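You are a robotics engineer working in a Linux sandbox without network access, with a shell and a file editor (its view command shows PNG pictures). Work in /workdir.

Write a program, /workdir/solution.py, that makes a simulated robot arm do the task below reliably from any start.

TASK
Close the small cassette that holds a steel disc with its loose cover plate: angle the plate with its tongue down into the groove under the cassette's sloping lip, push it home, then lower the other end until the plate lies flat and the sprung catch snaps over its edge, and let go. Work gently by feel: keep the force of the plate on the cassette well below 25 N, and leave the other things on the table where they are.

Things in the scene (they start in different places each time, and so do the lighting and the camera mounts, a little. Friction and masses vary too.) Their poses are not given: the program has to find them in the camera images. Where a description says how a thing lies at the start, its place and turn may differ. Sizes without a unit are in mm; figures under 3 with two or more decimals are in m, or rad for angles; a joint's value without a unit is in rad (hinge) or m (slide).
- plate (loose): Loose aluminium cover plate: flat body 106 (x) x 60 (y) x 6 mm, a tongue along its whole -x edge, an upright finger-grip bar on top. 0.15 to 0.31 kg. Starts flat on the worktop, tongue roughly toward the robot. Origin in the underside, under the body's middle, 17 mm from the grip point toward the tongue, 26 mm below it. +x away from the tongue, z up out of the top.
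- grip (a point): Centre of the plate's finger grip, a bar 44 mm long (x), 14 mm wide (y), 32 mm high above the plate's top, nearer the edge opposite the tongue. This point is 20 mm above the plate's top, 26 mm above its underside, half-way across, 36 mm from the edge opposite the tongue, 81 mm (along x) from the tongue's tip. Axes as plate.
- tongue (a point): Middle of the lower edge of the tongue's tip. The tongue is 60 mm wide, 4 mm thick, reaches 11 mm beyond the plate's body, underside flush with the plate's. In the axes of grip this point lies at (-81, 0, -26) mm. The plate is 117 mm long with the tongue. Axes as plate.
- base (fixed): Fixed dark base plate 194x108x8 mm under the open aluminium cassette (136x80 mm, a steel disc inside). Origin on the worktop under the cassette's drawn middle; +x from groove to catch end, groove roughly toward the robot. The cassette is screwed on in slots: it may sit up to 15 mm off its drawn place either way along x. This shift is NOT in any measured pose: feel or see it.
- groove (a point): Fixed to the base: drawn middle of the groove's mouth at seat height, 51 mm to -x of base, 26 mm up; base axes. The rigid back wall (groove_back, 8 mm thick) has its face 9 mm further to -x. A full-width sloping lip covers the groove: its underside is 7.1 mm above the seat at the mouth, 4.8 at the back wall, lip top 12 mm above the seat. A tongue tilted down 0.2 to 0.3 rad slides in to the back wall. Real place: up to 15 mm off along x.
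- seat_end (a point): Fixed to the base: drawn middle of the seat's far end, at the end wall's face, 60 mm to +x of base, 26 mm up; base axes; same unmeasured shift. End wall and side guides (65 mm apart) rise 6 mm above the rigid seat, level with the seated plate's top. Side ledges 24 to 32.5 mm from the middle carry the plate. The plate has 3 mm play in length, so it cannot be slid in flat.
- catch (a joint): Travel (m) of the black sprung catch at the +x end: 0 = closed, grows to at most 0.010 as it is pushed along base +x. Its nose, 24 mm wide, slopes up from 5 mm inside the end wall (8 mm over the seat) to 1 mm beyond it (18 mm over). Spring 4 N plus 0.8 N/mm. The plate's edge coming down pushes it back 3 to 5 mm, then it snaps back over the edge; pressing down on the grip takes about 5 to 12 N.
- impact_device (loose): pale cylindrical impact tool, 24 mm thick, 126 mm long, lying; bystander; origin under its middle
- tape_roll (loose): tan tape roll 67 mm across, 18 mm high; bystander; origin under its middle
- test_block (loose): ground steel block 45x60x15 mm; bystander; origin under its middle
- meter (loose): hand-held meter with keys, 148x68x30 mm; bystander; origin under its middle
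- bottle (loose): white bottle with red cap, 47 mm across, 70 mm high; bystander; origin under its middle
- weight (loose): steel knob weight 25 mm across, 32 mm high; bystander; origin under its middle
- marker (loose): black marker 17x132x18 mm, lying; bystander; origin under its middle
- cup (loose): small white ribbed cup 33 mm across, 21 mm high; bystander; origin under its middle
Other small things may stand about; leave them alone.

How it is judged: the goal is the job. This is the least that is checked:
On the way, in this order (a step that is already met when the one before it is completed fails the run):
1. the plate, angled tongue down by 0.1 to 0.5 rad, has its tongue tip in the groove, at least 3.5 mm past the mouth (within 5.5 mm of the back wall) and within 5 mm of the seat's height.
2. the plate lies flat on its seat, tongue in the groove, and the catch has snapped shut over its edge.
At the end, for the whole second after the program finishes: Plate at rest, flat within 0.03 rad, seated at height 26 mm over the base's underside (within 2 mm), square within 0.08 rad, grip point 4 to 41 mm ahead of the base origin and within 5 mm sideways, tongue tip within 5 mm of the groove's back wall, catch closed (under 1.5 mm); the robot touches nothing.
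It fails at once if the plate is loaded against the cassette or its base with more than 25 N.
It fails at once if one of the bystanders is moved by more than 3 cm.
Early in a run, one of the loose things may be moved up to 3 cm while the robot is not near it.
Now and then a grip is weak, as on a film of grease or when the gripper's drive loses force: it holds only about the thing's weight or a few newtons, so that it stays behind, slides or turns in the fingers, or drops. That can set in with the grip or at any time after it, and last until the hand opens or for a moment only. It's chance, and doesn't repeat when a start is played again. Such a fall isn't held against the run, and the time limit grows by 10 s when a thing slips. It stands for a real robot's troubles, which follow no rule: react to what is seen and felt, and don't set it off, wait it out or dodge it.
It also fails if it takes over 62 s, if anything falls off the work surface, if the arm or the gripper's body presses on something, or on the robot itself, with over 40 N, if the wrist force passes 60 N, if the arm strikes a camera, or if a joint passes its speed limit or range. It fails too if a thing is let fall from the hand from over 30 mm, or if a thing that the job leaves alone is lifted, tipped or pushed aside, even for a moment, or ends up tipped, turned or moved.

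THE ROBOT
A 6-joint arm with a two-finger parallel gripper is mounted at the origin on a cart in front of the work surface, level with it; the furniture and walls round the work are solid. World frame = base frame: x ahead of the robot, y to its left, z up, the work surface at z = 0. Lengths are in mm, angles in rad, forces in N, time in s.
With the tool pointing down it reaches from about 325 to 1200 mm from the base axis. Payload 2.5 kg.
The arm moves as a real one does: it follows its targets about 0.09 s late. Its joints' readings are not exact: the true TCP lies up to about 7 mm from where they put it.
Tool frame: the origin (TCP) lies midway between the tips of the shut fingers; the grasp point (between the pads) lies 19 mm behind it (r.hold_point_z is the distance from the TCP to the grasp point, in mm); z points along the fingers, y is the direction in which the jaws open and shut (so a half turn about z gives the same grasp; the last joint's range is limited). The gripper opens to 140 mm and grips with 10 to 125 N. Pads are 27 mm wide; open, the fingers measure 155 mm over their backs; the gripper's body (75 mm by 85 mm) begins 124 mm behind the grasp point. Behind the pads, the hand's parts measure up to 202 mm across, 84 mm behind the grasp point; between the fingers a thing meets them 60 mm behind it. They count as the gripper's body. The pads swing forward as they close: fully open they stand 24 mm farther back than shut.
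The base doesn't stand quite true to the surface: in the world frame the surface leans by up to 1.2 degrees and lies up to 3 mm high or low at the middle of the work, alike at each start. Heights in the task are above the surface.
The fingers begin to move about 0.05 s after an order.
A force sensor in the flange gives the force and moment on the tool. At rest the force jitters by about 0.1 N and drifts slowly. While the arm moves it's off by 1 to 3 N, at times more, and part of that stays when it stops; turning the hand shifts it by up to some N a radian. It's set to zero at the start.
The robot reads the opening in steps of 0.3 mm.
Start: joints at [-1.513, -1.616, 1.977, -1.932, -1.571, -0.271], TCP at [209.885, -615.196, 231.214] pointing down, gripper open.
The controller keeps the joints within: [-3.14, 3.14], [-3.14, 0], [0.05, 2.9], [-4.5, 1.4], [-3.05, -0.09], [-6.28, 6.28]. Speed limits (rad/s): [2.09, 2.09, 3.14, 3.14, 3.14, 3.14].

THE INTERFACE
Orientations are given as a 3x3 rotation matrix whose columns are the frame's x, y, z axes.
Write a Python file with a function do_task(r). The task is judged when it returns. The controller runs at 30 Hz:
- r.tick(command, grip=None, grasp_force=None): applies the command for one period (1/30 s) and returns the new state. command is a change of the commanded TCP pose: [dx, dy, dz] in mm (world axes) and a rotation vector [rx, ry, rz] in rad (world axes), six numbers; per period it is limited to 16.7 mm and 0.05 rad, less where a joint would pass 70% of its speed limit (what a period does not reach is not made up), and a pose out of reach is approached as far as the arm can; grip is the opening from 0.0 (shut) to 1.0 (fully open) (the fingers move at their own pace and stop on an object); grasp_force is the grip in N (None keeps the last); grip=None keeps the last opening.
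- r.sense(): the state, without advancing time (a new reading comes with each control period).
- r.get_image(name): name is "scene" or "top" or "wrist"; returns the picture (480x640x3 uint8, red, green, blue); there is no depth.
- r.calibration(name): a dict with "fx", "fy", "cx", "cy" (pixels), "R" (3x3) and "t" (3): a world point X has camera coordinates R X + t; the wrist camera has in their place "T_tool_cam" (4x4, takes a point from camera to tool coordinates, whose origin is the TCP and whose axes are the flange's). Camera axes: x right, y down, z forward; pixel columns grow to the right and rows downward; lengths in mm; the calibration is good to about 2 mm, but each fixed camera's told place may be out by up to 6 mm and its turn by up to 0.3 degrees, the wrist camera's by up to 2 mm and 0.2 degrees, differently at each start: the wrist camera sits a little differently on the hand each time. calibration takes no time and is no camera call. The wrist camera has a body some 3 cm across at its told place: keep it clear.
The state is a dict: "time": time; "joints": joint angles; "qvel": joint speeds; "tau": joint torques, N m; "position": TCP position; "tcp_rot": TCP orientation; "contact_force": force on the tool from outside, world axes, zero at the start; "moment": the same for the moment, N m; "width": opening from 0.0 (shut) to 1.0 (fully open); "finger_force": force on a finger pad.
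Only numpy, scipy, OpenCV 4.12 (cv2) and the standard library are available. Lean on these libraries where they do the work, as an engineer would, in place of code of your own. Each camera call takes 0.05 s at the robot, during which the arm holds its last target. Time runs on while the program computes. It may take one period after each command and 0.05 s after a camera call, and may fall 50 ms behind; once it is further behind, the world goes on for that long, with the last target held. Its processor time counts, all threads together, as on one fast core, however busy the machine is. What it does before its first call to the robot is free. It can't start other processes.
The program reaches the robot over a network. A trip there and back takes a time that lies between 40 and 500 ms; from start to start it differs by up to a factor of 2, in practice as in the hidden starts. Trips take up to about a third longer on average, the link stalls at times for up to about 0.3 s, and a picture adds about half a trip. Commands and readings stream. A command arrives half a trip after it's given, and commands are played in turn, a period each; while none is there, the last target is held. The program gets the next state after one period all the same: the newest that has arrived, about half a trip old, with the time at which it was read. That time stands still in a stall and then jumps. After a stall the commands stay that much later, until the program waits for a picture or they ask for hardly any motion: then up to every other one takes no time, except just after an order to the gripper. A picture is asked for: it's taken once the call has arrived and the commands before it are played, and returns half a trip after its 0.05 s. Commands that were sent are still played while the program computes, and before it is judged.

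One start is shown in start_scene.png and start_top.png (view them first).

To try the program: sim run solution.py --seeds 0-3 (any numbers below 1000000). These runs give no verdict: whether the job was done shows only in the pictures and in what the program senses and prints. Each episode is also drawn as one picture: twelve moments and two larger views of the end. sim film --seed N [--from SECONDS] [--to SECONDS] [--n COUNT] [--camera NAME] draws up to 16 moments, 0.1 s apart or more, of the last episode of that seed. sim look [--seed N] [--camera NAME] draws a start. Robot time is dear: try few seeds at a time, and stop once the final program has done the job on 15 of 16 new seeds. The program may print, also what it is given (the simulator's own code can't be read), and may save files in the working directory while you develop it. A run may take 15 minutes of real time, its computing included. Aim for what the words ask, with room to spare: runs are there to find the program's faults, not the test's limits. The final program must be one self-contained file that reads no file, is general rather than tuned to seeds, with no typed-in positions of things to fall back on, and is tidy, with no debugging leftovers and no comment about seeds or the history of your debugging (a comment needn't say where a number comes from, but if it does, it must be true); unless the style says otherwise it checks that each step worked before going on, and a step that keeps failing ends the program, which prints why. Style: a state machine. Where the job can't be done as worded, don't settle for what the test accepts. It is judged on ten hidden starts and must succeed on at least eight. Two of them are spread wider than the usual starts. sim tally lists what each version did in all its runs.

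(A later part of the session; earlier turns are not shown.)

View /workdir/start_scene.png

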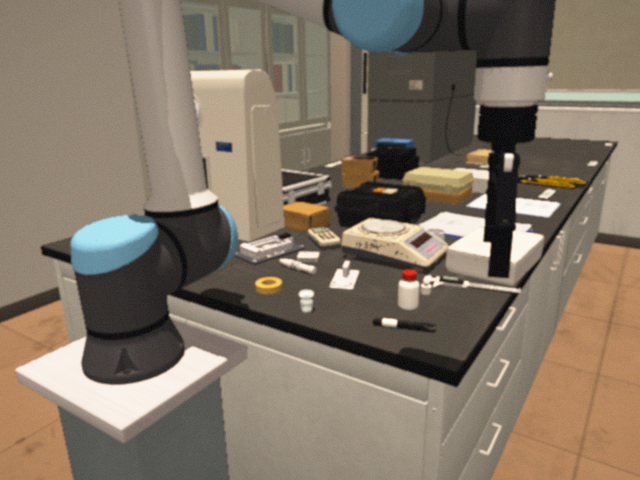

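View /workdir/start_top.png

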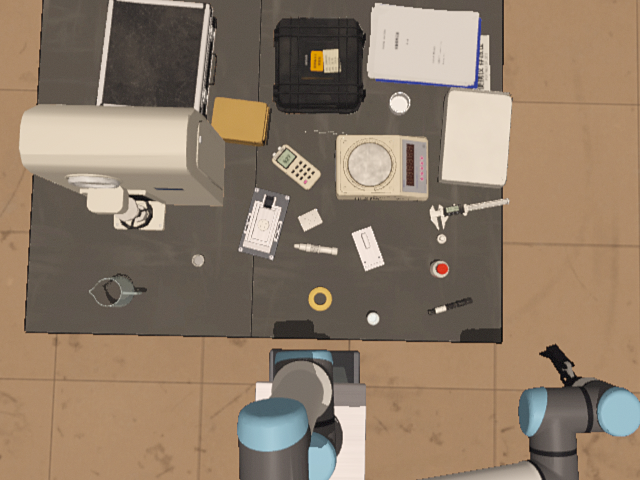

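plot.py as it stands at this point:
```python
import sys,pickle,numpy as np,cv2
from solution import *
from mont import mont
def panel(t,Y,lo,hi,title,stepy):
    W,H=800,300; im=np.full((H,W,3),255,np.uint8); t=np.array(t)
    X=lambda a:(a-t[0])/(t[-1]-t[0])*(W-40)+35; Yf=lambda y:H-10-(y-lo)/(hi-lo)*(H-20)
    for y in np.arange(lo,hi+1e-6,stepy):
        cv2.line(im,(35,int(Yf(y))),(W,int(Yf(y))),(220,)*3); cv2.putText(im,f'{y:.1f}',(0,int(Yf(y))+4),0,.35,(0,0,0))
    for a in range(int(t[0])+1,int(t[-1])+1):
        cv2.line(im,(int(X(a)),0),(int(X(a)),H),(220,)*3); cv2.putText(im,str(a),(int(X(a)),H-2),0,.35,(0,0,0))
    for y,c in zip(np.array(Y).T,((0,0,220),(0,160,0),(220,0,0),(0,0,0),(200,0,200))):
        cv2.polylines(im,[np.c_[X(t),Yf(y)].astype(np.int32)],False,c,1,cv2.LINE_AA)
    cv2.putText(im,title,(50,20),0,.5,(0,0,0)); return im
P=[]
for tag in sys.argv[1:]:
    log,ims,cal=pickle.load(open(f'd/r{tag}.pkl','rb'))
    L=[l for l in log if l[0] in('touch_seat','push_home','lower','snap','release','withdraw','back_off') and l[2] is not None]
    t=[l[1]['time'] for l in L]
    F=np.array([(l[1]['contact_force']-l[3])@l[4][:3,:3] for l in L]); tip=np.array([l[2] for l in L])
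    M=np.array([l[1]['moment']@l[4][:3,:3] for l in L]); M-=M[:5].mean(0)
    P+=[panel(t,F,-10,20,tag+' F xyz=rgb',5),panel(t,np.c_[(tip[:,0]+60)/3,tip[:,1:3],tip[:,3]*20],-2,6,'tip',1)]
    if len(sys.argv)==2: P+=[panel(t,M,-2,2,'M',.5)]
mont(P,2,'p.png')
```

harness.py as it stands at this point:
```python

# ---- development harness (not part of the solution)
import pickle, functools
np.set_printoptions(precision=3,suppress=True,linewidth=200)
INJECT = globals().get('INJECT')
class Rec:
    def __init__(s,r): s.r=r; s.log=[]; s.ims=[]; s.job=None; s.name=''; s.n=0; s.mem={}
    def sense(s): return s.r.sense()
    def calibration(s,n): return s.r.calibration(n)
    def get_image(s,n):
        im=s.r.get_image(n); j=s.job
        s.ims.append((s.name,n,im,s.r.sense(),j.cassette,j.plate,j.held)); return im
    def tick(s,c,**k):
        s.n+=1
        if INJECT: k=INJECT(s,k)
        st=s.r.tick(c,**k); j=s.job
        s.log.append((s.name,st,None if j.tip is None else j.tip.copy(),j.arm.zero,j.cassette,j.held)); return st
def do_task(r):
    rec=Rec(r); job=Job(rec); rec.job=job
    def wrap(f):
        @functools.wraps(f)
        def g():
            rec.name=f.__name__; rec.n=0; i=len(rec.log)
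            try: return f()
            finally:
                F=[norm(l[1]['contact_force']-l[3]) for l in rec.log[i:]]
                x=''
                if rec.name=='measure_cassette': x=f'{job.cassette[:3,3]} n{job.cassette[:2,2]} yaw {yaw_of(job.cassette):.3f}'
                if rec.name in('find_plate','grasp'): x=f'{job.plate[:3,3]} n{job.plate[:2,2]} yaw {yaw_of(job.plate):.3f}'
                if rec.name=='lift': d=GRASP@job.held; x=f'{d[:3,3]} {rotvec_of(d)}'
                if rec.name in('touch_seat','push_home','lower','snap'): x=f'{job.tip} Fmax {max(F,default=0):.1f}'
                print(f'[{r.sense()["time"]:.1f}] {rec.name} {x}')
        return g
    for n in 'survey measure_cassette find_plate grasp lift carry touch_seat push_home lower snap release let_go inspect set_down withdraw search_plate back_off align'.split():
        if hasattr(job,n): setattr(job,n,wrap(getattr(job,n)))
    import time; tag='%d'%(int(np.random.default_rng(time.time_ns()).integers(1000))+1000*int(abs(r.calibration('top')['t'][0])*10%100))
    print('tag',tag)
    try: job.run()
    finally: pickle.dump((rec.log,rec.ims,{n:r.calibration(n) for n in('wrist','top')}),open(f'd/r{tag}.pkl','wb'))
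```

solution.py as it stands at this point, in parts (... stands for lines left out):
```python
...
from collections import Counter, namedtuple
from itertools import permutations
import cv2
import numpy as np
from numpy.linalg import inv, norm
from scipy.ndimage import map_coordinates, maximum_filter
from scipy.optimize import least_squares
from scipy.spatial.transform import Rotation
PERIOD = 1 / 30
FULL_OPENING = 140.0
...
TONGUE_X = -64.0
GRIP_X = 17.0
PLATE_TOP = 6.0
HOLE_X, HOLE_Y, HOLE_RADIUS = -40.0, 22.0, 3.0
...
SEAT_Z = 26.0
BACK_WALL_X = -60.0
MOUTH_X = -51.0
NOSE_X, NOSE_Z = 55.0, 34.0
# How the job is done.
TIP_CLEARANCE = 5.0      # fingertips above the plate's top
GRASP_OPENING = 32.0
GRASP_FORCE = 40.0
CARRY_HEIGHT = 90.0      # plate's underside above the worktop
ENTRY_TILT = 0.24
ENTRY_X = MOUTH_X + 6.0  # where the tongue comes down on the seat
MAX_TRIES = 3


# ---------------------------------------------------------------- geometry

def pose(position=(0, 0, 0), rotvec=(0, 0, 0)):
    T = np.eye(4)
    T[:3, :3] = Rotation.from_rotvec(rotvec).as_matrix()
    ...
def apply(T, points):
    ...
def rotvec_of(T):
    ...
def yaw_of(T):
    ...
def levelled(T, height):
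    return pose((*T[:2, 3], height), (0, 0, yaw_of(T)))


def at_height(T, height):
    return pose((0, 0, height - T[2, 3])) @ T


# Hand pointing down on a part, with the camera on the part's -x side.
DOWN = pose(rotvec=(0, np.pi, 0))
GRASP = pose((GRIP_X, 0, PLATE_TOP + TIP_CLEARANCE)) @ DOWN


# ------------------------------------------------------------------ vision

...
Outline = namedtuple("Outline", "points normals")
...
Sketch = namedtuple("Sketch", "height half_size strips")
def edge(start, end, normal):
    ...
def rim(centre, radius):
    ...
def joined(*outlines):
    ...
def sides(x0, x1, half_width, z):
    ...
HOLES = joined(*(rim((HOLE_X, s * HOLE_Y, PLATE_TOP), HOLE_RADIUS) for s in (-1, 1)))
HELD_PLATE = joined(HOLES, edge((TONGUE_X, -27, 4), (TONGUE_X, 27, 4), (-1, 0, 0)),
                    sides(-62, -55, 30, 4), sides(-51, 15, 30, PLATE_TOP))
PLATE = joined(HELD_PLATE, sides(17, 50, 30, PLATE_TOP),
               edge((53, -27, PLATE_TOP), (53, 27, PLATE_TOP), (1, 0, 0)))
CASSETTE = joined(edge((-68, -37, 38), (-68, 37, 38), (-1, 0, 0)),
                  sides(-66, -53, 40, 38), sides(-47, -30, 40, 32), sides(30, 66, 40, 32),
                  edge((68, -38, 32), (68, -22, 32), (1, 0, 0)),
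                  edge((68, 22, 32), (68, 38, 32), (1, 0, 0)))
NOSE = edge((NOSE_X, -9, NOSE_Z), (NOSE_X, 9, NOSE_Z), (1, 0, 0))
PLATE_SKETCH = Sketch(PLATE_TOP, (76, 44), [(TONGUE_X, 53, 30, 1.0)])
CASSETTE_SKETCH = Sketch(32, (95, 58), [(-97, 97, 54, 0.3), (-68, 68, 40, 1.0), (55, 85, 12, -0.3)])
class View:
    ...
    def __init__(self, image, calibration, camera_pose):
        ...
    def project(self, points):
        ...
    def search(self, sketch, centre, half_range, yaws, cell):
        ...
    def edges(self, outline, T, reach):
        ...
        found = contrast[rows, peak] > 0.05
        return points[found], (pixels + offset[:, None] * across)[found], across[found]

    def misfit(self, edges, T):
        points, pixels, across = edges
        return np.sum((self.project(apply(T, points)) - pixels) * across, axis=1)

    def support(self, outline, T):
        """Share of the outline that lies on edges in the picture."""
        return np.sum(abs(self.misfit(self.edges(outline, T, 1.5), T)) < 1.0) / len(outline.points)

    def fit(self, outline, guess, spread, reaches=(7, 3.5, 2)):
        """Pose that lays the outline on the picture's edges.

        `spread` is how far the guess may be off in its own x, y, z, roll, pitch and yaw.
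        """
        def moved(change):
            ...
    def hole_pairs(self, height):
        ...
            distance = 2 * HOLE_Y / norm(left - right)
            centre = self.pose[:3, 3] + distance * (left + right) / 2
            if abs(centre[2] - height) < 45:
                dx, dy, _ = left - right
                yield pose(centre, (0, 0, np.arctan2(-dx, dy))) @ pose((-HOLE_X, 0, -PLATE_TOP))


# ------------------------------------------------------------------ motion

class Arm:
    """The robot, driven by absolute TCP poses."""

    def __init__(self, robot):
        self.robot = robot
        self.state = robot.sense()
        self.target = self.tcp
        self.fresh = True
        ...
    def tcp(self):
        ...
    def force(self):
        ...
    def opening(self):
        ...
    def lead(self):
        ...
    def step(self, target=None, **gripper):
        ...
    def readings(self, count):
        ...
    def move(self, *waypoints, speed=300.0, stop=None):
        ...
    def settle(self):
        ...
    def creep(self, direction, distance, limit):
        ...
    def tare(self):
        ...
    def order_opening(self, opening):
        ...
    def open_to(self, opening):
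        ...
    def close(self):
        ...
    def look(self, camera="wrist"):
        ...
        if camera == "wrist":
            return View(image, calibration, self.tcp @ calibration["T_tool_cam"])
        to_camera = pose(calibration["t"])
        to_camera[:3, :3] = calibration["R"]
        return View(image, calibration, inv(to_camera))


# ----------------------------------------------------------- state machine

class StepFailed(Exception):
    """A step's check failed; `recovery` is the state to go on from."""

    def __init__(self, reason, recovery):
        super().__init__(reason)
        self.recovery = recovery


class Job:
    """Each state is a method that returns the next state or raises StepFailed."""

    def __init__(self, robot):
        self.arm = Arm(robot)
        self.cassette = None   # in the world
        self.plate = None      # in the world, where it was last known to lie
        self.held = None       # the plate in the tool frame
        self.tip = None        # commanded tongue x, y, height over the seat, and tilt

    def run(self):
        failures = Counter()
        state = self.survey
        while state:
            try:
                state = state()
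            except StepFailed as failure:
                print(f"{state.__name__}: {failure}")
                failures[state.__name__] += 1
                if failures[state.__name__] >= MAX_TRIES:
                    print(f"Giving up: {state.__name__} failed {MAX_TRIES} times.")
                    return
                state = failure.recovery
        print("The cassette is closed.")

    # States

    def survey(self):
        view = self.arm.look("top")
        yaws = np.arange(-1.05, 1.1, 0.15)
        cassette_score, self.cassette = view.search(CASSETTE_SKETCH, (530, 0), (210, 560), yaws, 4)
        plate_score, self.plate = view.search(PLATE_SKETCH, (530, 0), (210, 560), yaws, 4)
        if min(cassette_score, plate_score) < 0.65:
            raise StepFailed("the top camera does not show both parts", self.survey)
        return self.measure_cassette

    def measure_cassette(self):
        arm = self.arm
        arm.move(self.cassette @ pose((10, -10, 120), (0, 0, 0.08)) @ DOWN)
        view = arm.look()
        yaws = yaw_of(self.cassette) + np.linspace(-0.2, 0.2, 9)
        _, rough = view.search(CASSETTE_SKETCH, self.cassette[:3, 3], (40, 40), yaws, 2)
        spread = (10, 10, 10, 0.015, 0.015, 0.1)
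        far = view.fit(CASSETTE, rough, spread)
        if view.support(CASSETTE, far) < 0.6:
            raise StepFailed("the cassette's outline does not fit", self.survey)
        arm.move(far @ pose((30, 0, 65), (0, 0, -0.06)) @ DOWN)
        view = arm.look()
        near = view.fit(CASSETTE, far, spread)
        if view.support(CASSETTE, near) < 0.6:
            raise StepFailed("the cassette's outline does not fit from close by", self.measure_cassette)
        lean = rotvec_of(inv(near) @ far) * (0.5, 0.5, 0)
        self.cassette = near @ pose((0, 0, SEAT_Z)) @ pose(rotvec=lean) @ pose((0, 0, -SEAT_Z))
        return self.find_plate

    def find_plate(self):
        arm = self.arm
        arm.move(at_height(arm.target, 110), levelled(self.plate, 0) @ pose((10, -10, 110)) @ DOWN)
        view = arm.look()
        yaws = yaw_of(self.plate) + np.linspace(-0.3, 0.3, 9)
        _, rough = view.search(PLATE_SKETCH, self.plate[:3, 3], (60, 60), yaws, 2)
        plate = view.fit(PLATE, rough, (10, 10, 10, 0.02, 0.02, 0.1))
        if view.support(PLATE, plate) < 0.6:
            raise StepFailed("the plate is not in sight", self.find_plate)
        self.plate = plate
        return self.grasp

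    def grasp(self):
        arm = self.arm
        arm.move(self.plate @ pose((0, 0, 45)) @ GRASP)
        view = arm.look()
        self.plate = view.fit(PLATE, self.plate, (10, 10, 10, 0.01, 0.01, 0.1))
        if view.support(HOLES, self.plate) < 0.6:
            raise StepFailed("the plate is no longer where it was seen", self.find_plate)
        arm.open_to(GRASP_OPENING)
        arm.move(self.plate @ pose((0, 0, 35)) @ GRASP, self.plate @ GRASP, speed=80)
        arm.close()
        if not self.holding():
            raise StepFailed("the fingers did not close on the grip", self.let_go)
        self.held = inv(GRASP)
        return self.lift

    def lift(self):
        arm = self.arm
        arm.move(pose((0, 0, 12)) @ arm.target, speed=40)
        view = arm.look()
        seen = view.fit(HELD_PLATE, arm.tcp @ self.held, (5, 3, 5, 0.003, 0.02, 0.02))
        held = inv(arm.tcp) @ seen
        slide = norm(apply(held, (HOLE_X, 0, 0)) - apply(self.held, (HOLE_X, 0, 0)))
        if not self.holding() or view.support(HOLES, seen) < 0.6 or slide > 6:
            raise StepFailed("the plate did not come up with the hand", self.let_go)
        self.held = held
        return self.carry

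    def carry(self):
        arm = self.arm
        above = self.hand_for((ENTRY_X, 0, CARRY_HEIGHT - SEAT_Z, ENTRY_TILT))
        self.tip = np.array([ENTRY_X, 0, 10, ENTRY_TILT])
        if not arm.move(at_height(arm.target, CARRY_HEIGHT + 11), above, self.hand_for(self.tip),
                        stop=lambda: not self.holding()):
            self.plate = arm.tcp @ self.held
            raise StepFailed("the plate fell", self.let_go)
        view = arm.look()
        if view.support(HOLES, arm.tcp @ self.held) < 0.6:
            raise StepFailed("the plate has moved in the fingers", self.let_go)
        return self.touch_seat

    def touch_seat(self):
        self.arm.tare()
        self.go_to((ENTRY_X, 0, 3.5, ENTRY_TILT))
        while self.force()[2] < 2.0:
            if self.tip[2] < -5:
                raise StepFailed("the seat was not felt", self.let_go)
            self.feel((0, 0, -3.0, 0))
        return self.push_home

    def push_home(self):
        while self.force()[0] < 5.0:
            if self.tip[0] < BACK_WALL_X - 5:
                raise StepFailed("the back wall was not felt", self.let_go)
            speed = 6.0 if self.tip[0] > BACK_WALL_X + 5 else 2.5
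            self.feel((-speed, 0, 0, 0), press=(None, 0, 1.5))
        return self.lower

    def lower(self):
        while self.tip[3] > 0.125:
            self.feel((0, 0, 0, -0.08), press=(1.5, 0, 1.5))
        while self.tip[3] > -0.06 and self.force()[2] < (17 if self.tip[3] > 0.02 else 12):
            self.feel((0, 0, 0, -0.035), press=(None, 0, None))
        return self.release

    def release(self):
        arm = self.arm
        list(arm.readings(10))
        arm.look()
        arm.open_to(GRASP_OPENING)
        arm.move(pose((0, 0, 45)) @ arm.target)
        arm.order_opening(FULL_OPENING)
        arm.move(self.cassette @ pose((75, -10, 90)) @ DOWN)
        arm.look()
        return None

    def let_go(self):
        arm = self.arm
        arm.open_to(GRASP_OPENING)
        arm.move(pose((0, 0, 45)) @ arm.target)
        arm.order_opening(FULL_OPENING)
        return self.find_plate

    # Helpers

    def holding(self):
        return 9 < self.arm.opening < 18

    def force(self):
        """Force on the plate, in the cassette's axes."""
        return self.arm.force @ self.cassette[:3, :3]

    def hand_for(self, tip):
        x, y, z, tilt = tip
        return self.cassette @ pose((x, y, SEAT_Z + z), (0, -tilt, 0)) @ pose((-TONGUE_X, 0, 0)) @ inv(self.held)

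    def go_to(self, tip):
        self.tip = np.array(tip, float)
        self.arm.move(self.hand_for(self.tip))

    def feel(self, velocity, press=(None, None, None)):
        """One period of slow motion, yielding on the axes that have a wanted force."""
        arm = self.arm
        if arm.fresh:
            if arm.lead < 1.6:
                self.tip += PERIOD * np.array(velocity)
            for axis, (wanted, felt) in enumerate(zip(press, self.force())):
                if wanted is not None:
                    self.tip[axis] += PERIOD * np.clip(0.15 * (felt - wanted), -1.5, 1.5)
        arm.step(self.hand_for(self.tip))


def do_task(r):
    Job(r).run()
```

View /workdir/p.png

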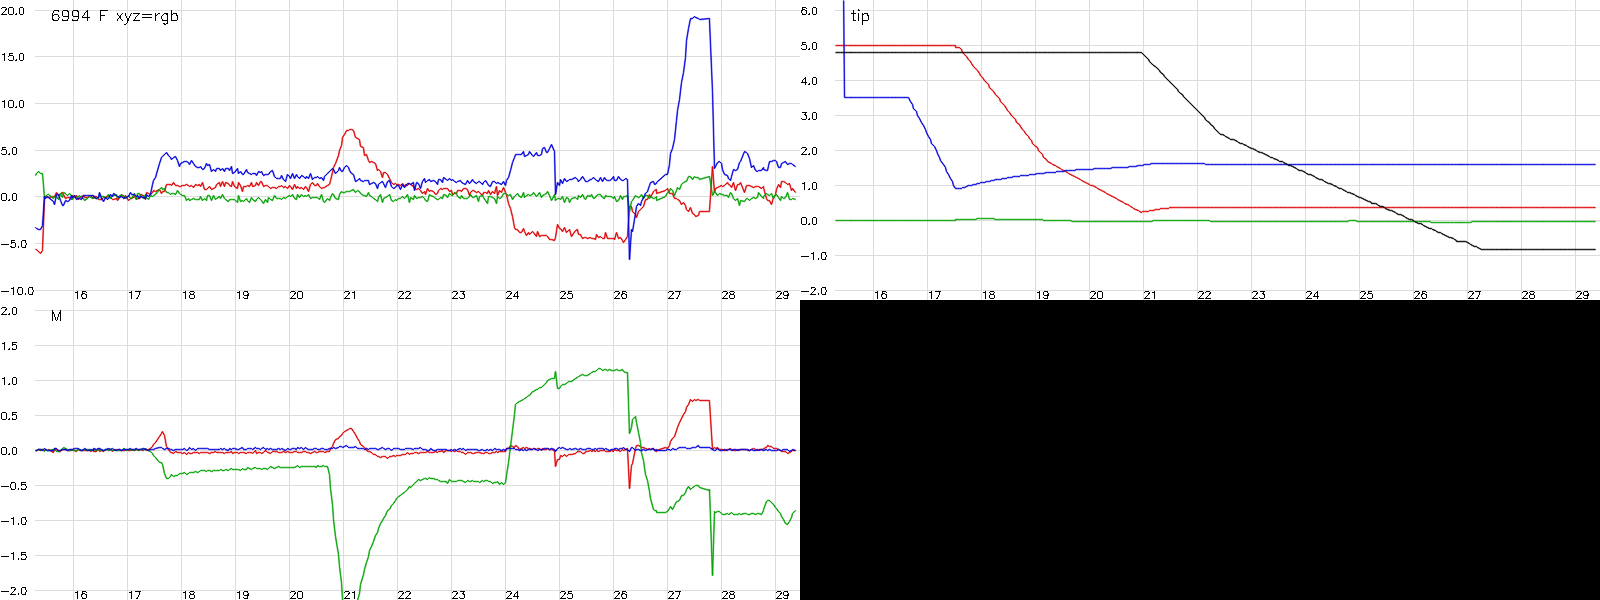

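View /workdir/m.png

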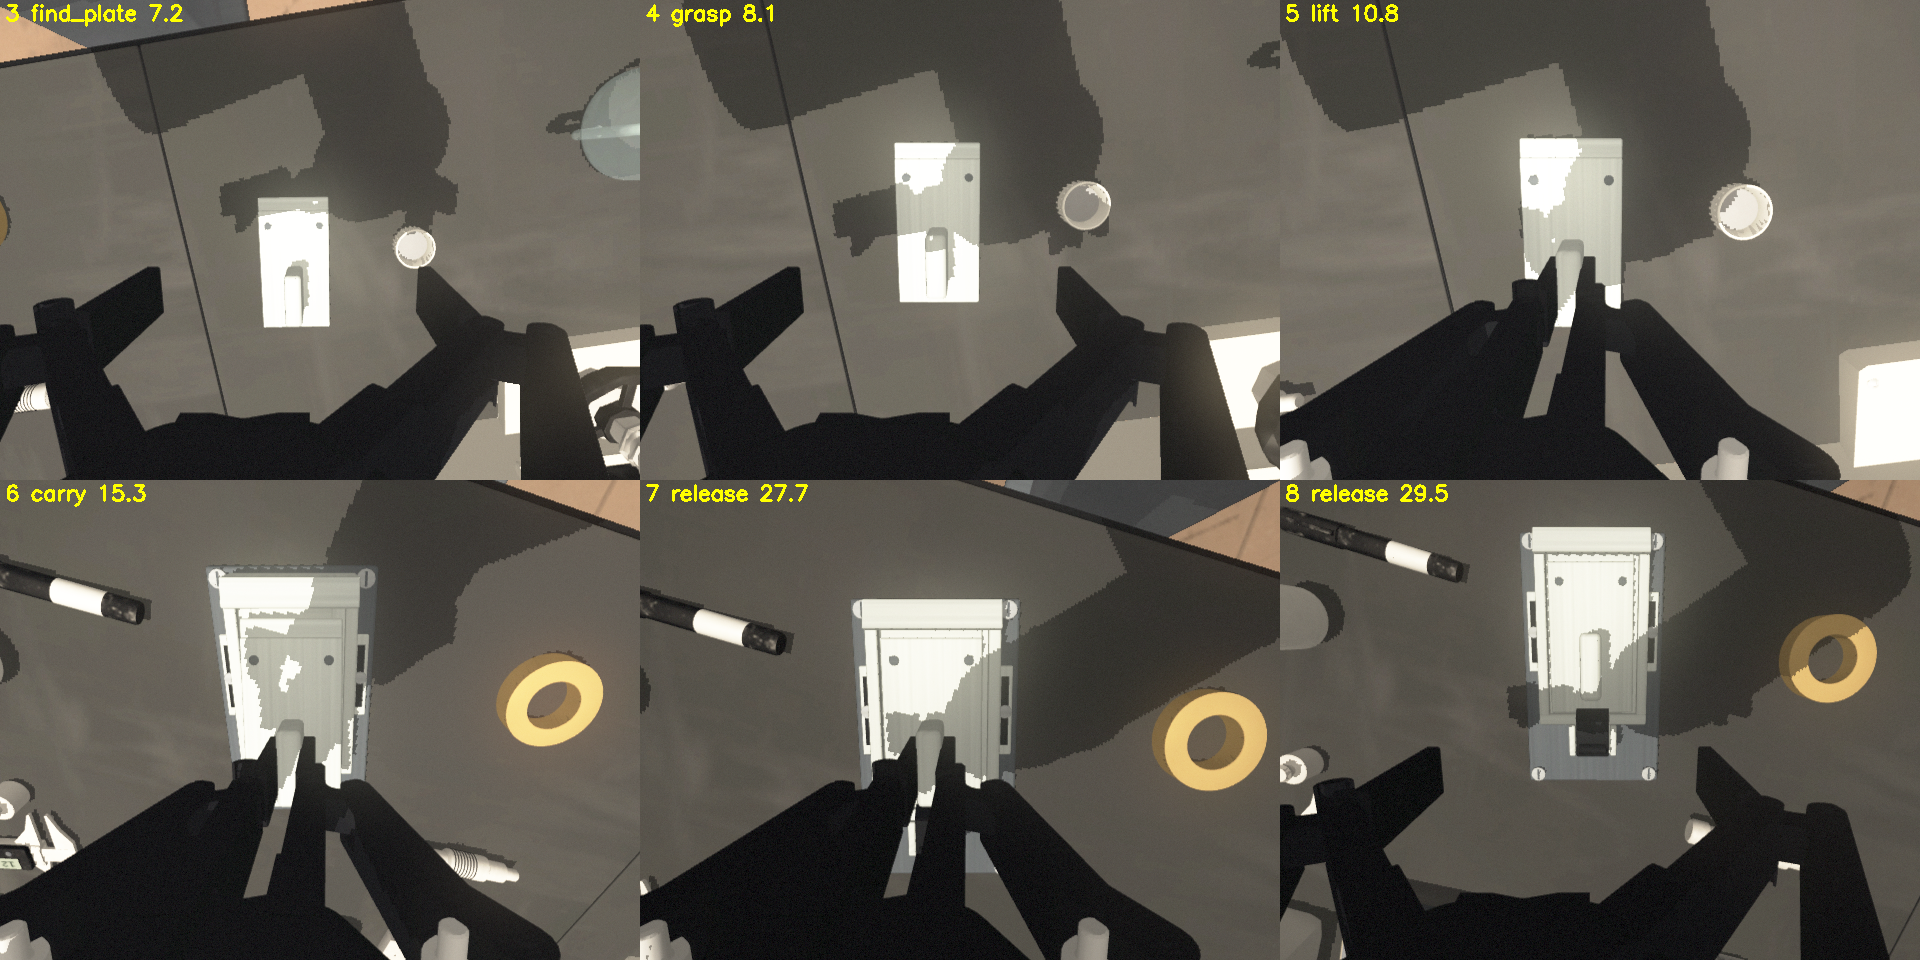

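```bash
cd /workdir; python3 - <<'E'
s=open('solution.py').read()
head=s[:s.index('# ----------------------------------------------------------- state machine')]
head=head.replace('''    def support(self, outline, T):
        """Share of the outline that lies on edges in the picture."""
        return np.sum(abs(self.misfit(self.edges(outline, T, 1.5), T)) < 1.0) / len(outline.points)
''','''    def support(self, outline, T, within=1.0):
        """Share of the outline that lies within so many pixels of edges in the picture."""
        misfit = self.misfit(self.edges(outline, T, within + 0.5), T)
        return np.sum(abs(misfit) < within) / len(outline.points)
''')
head=head.replace('''

# ------------------------------------------------------------------ motion
''','''
    def find_plate(self, guesses):
        """The plate's pose from level guesses, or None. It may lie or hang aslant."""
        def score(T, within=1.0):
            return self.support(PLATE, T, within) + self.support(HOLES, T, within)

        guesses = sorted(guesses, key=lambda T: -score(T, 2.5))[:2]
        fits = [self.fit(PLATE, T, (10, 10, 10, 0.015, 0.015, 0.1)) for T in guesses]
        if not any(self.support(PLATE, T) > 0.9 for T in fits):
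            slanted = [T @ about_holes(tilt) for T in guesses for tilt in np.arange(-0.45, 0.95, 0.15)]
            slanted.sort(key=lambda T: -score(T, 2.5))
            fits += [self.fit(PLATE, T, (10, 10, 10, 0.1, 0.1, 0.1), (5, 3, 2)) for T in slanted[:4]]
        fits = [T for T in fits if self.support(HOLES, T) > 0.7 and self.support(PLATE, T) > 0.35]
        return max(fits, key=score, default=None)


# ------------------------------------------------------------------ motion
''')
head=head.replace('''# Hand pointing down''','''def about_holes(tilt):
    """Turn of the plate, tongue down, about the line through its holes."""
    return pose((HOLE_X, 0, PLATE_TOP), (0, -tilt, 0)) @ pose((-HOLE_X, 0, -PLATE_TOP))


# Hand pointing down''')
head=head.replace("MAX_TRIES = 3\n","FORCE_LIMIT = 16.0       # at which a motion in the cassette is given up\nMAX_TRIES = 3\n")
body='''# ----------------------------------------------------------- state machine

class StepFailed(Exception):
    """A step's check failed; `recovery` is the state to go on from."""

    def __init__(self, reason, recovery):
        super().__init__(reason)
        self.recovery = recovery


class Job:
    """Each state is a method that returns the next state or raises StepFailed.

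    survey > measure_cassette > find_plate > grasp > lift > carry > touch_seat
    > push_home > lower > snap > release > inspect

    After trouble the plate is put down (set_down, rest_in_cassette, let_go) and
    found again; if it lies in the cassette, back_off takes the place of lift
    and carry.
    """

    def __init__(self, robot):
        self.arm = Arm(robot)
        self.park = self.arm.tcp
        self.cassette = None   # measured pose in the world
        self.rough = None      # the cassette as the top camera saw it
        self.plate = None      # where the plate was last known to be
        self.free_spot = None  # where the plate lay at first
        self.held = None       # the plate in the tool frame
        self.aim = 0.0         # sideways offset of the jaws' middle, as the camera sees it
        self.tip = None        # commanded tongue x, y, height over the seat, and tilt

    def run(self):
        failures = Counter()
        state = self.survey
        while state:
            try:
                state = state()
            except StepFailed as failure:
                print(f"{state.__name__}: {failure}")
                failures[state.__name__] += 1
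                if failures[state.__name__] >= MAX_TRIES:
                    print(f"Giving up: {state.__name__} failed {MAX_TRIES} times.")
                    return
                state = failure.recovery
        print("The cassette is closed.")

    # Finding the parts

    def survey(self):
        arm = self.arm
        if norm(arm.target[:3, 3] - self.park[:3, 3]) > 10:
            arm.move(at_height(arm.target, 150), self.park)
        view = arm.look("top")
        area = (530, 0), (210, 560)
        score, self.plate = view.search(PLATE_SKETCH, *area, np.linspace(-1.5, 1.5, 21), 4)
        if score < 0.6:
            raise StepFailed("the top camera does not show the plate", self.survey)
        if self.cassette is not None:
            return self.find_plate
        score, self.rough = view.search(CASSETTE_SKETCH, *area, np.linspace(-1.05, 1.05, 15), 4)
        if score < 0.6:
            raise StepFailed("the top camera does not show the cassette", self.survey)
        return self.measure_cassette

    def measure_cassette(self):
        """Two views, each a little askew so that edges cross the pixel grid."""
        arm = self.arm
        arm.move(self.rough @ pose((10, -10, 120), (0, 0, 0.08)) @ DOWN)
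        view = arm.look()
        yaws = yaw_of(self.rough) + np.linspace(-0.2, 0.2, 9)
        _, guess = view.search(CASSETTE_SKETCH, self.rough[:3, 3], (40, 40), yaws, 2)
        spread = (10, 10, 10, 0.015, 0.015, 0.1)
        far = view.fit(CASSETTE, guess, spread)
        if view.support(CASSETTE, far) < 0.6:
            raise StepFailed("the cassette's outline does not fit", self.survey)
        arm.move(far @ pose((30, 0, 70), (0, 0, -0.06)) @ DOWN)
        view = arm.look()
        near = view.fit(CASSETTE, far, spread)
        if view.support(CASSETTE, near) < 0.6 or norm(near[:3, 3] - far[:3, 3]) > 5:
            raise StepFailed("the two views of the cassette disagree", self.measure_cassette)
        mean_lean = pose((0, 0, SEAT_Z), rotvec_of(inv(near) @ far) * (0.5, 0.5, 0))
        self.cassette = near @ mean_lean @ pose((0, 0, -SEAT_Z))
        return self.find_plate

    def find_plate(self):
        arm = self.arm
        above = levelled(self.plate, self.worktop(120)) @ pose((10, -10, 0)) @ DOWN
        arm.order_opening(FULL_OPENING)
        arm.move(at_height(arm.target, above[2, 3]), above)
        view = arm.look()
        yaws = yaw_of(self.plate) + np.linspace(-0.3, 0.3, 7)
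        _, match = view.search(PLATE_SKETCH, self.plate[:3, 3], (60, 60), yaws, 2)
        plate = view.find_plate([at_height(match, self.worktop()), *view.hole_pairs(self.worktop(22))])
        if plate is None:
            raise StepFailed("the plate is not in sight, or not right side up", self.survey)
        self.plate = plate
        if self.free_spot is None:
            self.free_spot = plate
        return self.grasp

    # Fetching the plate

    def grasp(self):
        arm = self.arm
        arm.move(self.plate @ pose((0, 0, 55)) @ GRASP)
        view = arm.look()
        self.plate = view.fit(PLATE, self.plate, (5, 5, 5, 0.01, 0.01, 0.05), (4, 3, 2))
        if view.support(HOLES, self.plate) < 0.6:
            raise StepFailed("the plate is no longer where it was seen", self.find_plate)
        if self.in_track():
            self.plate = self.resting_pose()
        aimed = pose((0, self.aim, 0)) @ GRASP
        arm.open_to(GRASP_OPENING)
        arm.tare()
        on_worktop = self.plate[2, 3] < self.worktop(6) and not self.near_cassette()
        margin = 0 if on_worktop else 6
        if not arm.move(self.plate @ pose((0, 0, margin)) @ aimed, speed=70, stop=lambda: norm(arm.force) > 10):
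            raise StepFailed("the fingers met something on the way down", self.let_go)
        if margin and arm.creep(-self.plate[:3, 2], margin, 3.0):
            arm.move(arm.target @ pose((0, 0, -TIP_CLEARANCE)))
        arm.close()
        if not self.holding():
            raise StepFailed("the fingers did not close on the grip", self.let_go)
        view = arm.look()
        squared = pose((0, (inv(arm.tcp) @ self.plate)[1, 3] * 0, 0))
        seen = view.fit(HELD_PLATE if on_worktop else HOLES, self.plate, (5, 3, 3, 0.003, 0.008, 0.02))
        if view.support(HOLES, seen) < 0.6:
            raise StepFailed("the plate shifted as the fingers closed", self.let_go)
        self.held = inv(arm.tcp) @ seen
        self.aim = inv(self.held)[1, 3]
        return self.back_off if self.in_track() else self.lift

    def lift(self):
        arm = self.arm
        if not arm.move(pose((0, 0, 12)) @ arm.target, speed=30, stop=lambda: norm(arm.force) > 12):
            raise StepFailed("the plate is caught on something", self.let_go)
        view = arm.look()
        if not self.unmoved(view):
            arm.creep(np.array([0, 0, -1.0]), 11, 4.0)
            raise StepFailed("the plate did not come up with the hand", self.let_go)
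        if self.near_cassette() or self.plate[2, 3] > self.worktop(6):
            return self.measure_hold
        self.held = inv(arm.tcp) @ view.fit(HELD_PLATE, arm.tcp @ self.held, (3, 3, 3, 0.002, 0.005, 0.02), (3, 2))
        return self.carry

    def measure_hold(self):
        """Measure how the plate sits in the fingers, against the dark worktop."""
        arm = self.arm
        self.travel(at_height(self.free_spot, self.worktop(CARRY_HEIGHT)) @ inv(self.held))
        view = arm.look()
        expected = arm.tcp @ self.held
        seen = view.find_plate([levelled(expected, expected[2, 3]), *view.hole_pairs(expected[2, 3] - 20)])
        if seen is None:
            raise StepFailed("the plate is not seen in the hand", self.set_down)
        self.held = inv(arm.tcp) @ seen
        return self.set_down

    def carry(self):
        arm = self.arm
        self.travel(self.hand_for((ENTRY_X, 0, CARRY_HEIGHT - SEAT_Z, ENTRY_TILT)))
        for height in (20, 4):
            if not self.unmoved(arm.look()):
                raise StepFailed("the plate has moved in the fingers", self.measure_hold)
            arm.tare()
            self.tip = np.array([ENTRY_X, 0, height, ENTRY_TILT])
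            if not arm.move(self.hand_for(self.tip), speed=5 * height + 10, stop=lambda: norm(arm.force) > 5):
                raise StepFailed("the plate touched something on the way down", self.measure_hold)
        return self.touch_seat

    # Closing the cassette

    def touch_seat(self):
        if not self.unmoved(self.arm.look()):
            raise StepFailed("the plate has moved in the fingers", self.measure_hold)
        self.arm.tare()
        while self.force()[2] < 1.8:
            if self.tip[2] < -5:
                raise StepFailed("the seat was not felt", self.rest_in_cassette)
            self.feel((0, 0, -2.5, 0))
        return self.push_home

    def push_home(self):
        while self.force()[0] < 5.0:
            if self.tip[0] < BACK_WALL_X - 4:
                raise StepFailed("the back wall was not felt", self.rest_in_cassette)
            speed = 7.0 if self.tip[0] > BACK_WALL_X + 5 else 2.5
            self.feel((-speed, 0, 0, 0), wanted=(None, 0, 1.5))
        if self.tip[0] > BACK_WALL_X + 3.5:
            raise StepFailed("the tongue stopped short of the back wall", self.back_off)
        if not self.unmoved(self.arm.look()):
            raise StepFailed("the plate has moved in the fingers", self.rest_in_cassette)
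        return self.lower

    def lower(self):
        """Turn about the tongue until the far edge meets the catch."""
        while self.tip[3] > 0.17 or (self.force()[0] > -1.8 and self.force()[2] < 5.0):
            if self.tip[3] < -0.03:
                raise StepFailed("the catch was not felt", self.let_go)
            if self.tip[3] > 0.135:
                self.feel((0, 0, 0, -0.08), wanted=(1.5, 0, 1.5))
            else:
                self.feel((0, 0, 0, -0.045), wanted=(None, 0, None))
        return self.snap

    def snap(self):
        """Press the edge over the catch's nose and on to the seat."""
        start = self.tip[3]
        while self.tip[3] > start - 0.06:
            self.feel((0, 0, 0, -0.04), wanted=(None, 0, None))
        # While the nose rubs on the edge, its friction grows with its push along x.
        while self.force()[2] < 4.5 + abs(self.force()[0]) and self.tip[3] > start - 0.2:
            self.feel((0, 0, 0, -0.018), wanted=(None, 0, None))
        return self.release

    def release(self):
        self.plate = self.arm.tcp @ self.held
        self.clear_hand()
        return self.inspect

    def inspect(self):
        arm = self.arm
        arm.order_opening(FULL_OPENING)
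        arm.move(self.cassette @ pose((70, -10, 90)) @ DOWN)
        view = arm.look()
        cassette = view.fit(CASSETTE, self.cassette, (3, 3, 3, 0.005, 0.005, 0.02), (4, 3, 2))
        seated = cassette @ pose((BACK_WALL_X + 1.5 - TONGUE_X, 0, SEAT_Z))
        plate = view.fit(HOLES, seated, (3, 3, 0.5, 0.001, 0.001, 0.02), (5, 3, 2))
        if view.support(HOLES, plate) < 0.6 or norm(plate[:3, 3] - seated[:3, 3]) > 4:
            raise StepFailed("the plate is not on its seat", self.find_plate)
        if view.support(NOSE, cassette, within=1.5) < 0.6:
            raise StepFailed("the catch is not shut over the plate", self.find_plate)
        return None

    # Recovering

    def set_down(self):
        """Put the plate back on the worktop, to take hold of it afresh."""
        arm = self.arm
        arm.tare()
        self.plate = self.free_spot
        arm.move(self.plate @ pose((0, 0, 5)) @ inv(self.held), speed=60, stop=lambda: arm.force[2] > 7)
        arm.creep(np.array([0, 0, -1.0]), 8, 4.0)
        return self.let_go

    def rest_in_cassette(self):
        """Lower the far end until it rests on the catch."""
        while self.tip[3] > 0.1 and self.force()[2] < 5.0:
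            self.feel((0, 0, 0, -0.08), wanted=(0, 0, None))
        self.plate = self.arm.tcp @ self.held
        return self.let_go

    def let_go(self):
        self.clear_hand()
        return self.find_plate

    def back_off(self):
        """Tilt the plate where it lies in the cassette and draw its tongue out of the groove."""
        arm = self.arm
        x, y, z = apply(inv(self.cassette) @ arm.target @ self.held, (TONGUE_X, 0, 0)) - (0, 0, SEAT_Z)
        self.tip = np.array([ENTRY_X, 0, z + 3, ENTRY_TILT])
        path = [(x + 1, y, z + 0.2, ENTRY_TILT), (ENTRY_X, 0, z + 0.6, ENTRY_TILT), self.tip]
        arm.tare()
        if not arm.move(*map(self.hand_for, path), speed=10, stop=lambda: norm(arm.force) > 10):
            raise StepFailed("the plate is stuck in the cassette", self.release)
        return self.touch_seat

    # Helpers

    def worktop(self, above=0.0):
        return self.cassette[2, 3] + above

    def near_cassette(self):
        x, y, _ = (inv(self.cassette) @ self.plate)[:3, 3]
        return abs(x) < 125 and abs(y) < 75

    def in_track(self):
        """Whether the plate lies between the side guides with its tongue on the seat."""
        local = inv(self.cassette) @ self.plate
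        x, y, z = apply(local, (TONGUE_X, 0, 0))
        return x < -25 and abs(y) < 4 and abs(z - SEAT_Z) < 5 and abs(yaw_of(local)) < 0.07

    def resting_pose(self):
        """The plate with its tongue on the seat and its far end on the catch."""
        local = inv(self.cassette) @ self.plate
        x = apply(local, (TONGUE_X, 0, 0))[0]
        tilt = np.interp(x, (BACK_WALL_X, BACK_WALL_X + 5, -25), (0.1, 0.155, 0.2))
        holes = pose(apply(local, (HOLE_X, 0, PLATE_TOP)), (0, 0, yaw_of(local)))
        return self.cassette @ holes @ pose((-HOLE_X, 0, -PLATE_TOP)) @ about_holes(tilt)

    def holding(self):
        return 9 < self.arm.opening < 18

    def check_holding(self):
        if not self.holding():
            self.plate = self.arm.tcp @ self.held
            self.arm.settle()
            raise StepFailed("the plate fell out of the fingers", self.let_go)

    def unmoved(self, view):
        """Whether the plate still sits in the fingers as it was measured."""
        return self.holding() and view.support(HOLES, self.arm.tcp @ self.held, within=2.0) > 0.65

    def travel(self, goal):
        """Carry the plate to a hand pose, over the other things."""
        rise = max(self.worktop(CARRY_HEIGHT) - (self.arm.target @ self.held)[2, 3], 0)
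        self.arm.move(pose((0, 0, rise)) @ self.arm.target, goal, stop=self.check_holding)

    def clear_hand(self):
        self.arm.open_to(GRASP_OPENING)
        self.arm.move(self.arm.target @ pose((0, 0, -50)), speed=150)

    def force(self):
        """Force on the plate, in the cassette's axes."""
        return self.arm.force @ self.cassette[:3, :3]

    def hand_for(self, tip):
        x, y, z, tilt = tip
        tongue = pose((x, y, SEAT_Z + z), (0, -tilt, 0))
        return self.cassette @ tongue @ pose((-TONGUE_X, 0, 0)) @ inv(self.held)

    def feel(self, velocity, wanted=(None, None, None)):
        """One period of slow motion of the tongue, yielding on the axes with a wanted force.

        The motion pauses while the readings are stale or far behind the commands.
        """
        arm = self.arm
        self.check_holding()
        load = norm(arm.force)
        if load > FORCE_LIMIT:
            raise StepFailed(f"the plate is blocked ({load:.0f} N)", self.release)
        if arm.fresh:
            speed = norm(velocity[:3]) + (GRIP_X - TONGUE_X) * abs(velocity[3])
            if arm.lead < 0.3 + 0.28 * speed + load / 12:
                self.tip += PERIOD * np.array(velocity)
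            for axis, (want, felt) in enumerate(zip(wanted, self.force())):
                if want is not None:
                    self.tip[axis] += PERIOD * np.clip(0.15 * (felt - want), -1.5, 1.5)
        arm.step(self.hand_for(self.tip))


def do_task(r):
    Job(r).run()
'''
body=body.replace("        squared = pose((0, (inv(arm.tcp) @ self.plate)[1, 3] * 0, 0))\n","")
open('solution.py','w').write(head+body)
h=open('harness.py').read().replace("back_off align","back_off measure_hold rest_in_cassette")
open('harness.py','w').write(h)
E
cat solution.py harness.py > dev.py; sim run dev.py --seeds 2-5
```

```text
seed 2: ran (35.99 s, 0.45 s of it while the program computed)
  peaks (forces smoothed over 0.04 s; joint_speed as a share of its limit): {'wrist_N': 9.84, 'joint_speed': 0.46}
  printed:
    tag 19747
    [0.5] survey 
    [6.3] measure_cassette [490.561 186.168   3.497] n[-0.008  0.003] yaw -0.243
    [8.8] find_plate [ 536.421 -102.69     4.739] n[0.004 0.   ] yaw 0.053
    [12.4] grasp [ 536.428 -102.932    4.639] n[ 0.007 -0.005] yaw 0.053
    [13.4] lift [ 0.063  0.807 -0.56 ] [0.    0.001 0.   ]
    [20.5] carry 
    [22.3] touch_seat [-45.      0.      0.333   0.24 ] Fmax 2.1
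    [25.6] push_home [-58.95   -0.091   0.842   0.24 ] Fmax 5.3
    [28.5] lower [-58.512  -0.178   0.708   0.076] Fmax 7.2
    [32.5] snap [-58.512  -0.216   0.708  -0.023] Fmax 11.0
    [33.7] release 
    [34.6] inspect 
    The cassette is closed.
seed 3: ran (32.48 s, 0.47 s of it while the program computed)
  peaks (forces smoothed over 0.04 s; joint_speed as a share of its limit): {'wrist_N': 10.08, 'joint_speed': 0.49}
  printed:
    tag 60470
    [0.4] survey 
    [4.2] measure_cassette [ 441.905 -163.202    8.196] n[ 0.002 -0.007] yaw 0.052
    [6.6] find_plate [503.424 132.583   5.544] n[-0.009 -0.01 ] yaw -0.546
    [10.1] grasp [503.49  132.375   5.251] n[ 0.    -0.006] yaw -0.546
    [11.0] lift [ 0.018  0.293 -0.268] [-0.    -0.001  0.003]
    [18.3] carry 
    [20.2] touch_seat [-45.     0.    -0.     0.24] Fmax 2.4
    [23.5] push_home [-59.367   0.025   0.459   0.24 ] Fmax 5.3
    [26.0] lower [-59.058   0.12    0.399   0.081] Fmax 7.2
    [29.3] snap [-59.058   0.014   0.399  -0.011] Fmax 8.2
    [30.3] release 
    [31.1] inspect 
    The cassette is closed.
seed 4: stopped at 62.00 s: out of time (62.0 s, 0.41 s of it while the program computed)
  peaks (forces smoothed over 0.04 s; joint_speed as a share of its limit): {'wrist_N': 9.74, 'joint_speed': 0.46}
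  printed:
    tag 3988
    [0.4] survey 
    [5.9] measure_cassette [507.666 139.088   2.343] n[-0.012  0.004] yaw -0.245
    [8.3] find_plate [ 527.821 -135.298    3.067] n[-0.004  0.004] yaw -0.533
    [11.8] grasp [ 527.516 -135.557    3.541] n[-0.002  0.003] yaw -0.533
    [13.6] lift [-0.199  0.363  0.065] [0.    0.005 0.004]
    [20.7] carry 
    [22.5] touch_seat [-45.      0.      0.417   0.24 ] Fmax 2.2
    [25.5] push_home [-58.7    -0.009   0.937   0.24 ] Fmax 5.1
    [28.2] lower [-58.343  -0.048   0.907   0.073] Fmax 7.1
    Exception ignored in: <_io.TextIOWrapper mode='rw' encoding='UTF-8'>
    Traceback (most recent call last):
    BrokenPipeError: [Errno 32] Broken pipe
seed 5: ran (35.05 s, 0.4 s of it while the program computed)
  peaks (forces smoothed over 0.04 s; joint_speed as a share of its limit): {'wrist_N': 8.46, 'joint_speed': 0.47}
  printed:
    tag 21076
    [0.4] survey 
    [4.9] measure_cassette [495.193 -78.269   4.38 ] n[-0.008  0.008] yaw -0.126
    [7.7] find_plate [408.545 310.358   3.089] n[-0.003  0.008] yaw -0.426
    [11.4] grasp [408.853 310.226   3.369] n[-0.012  0.007] yaw -0.427
    [12.3] lift [-0.139  0.927 -0.948] [-0.     0.028 -0.   ]
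    [20.1] carry 
    [22.1] touch_seat [-45.      0.     -0.167   0.24 ] Fmax 2.5
    [25.1] push_home [-58.617  -0.066   0.328   0.24 ] Fmax 5.6
    [28.0] lower [-58.241  -0.052   0.361   0.067] Fmax 7.4
    [31.8] snap [-58.241  -0.121   0.361  -0.024] Fmax 9.1
    [32.9] release 
    [33.7] inspect 
    The cassette is closed.
seed 2 drawn, picture: /workdir/pics/film_11_2.png
seed 3 drawn, picture: /workdir/pics/film_11_3.png
seed 4 drawn, picture: /workdir/pics/film_11_4.png
seed 5 drawn, picture: /workdir/pics/film_11_5.png
4 run
```

```bash
cd /workdir; python3 plot.py 19747 60470 21076
```

View /workdir/p.png

View /workdir/pics/film_11_4.png

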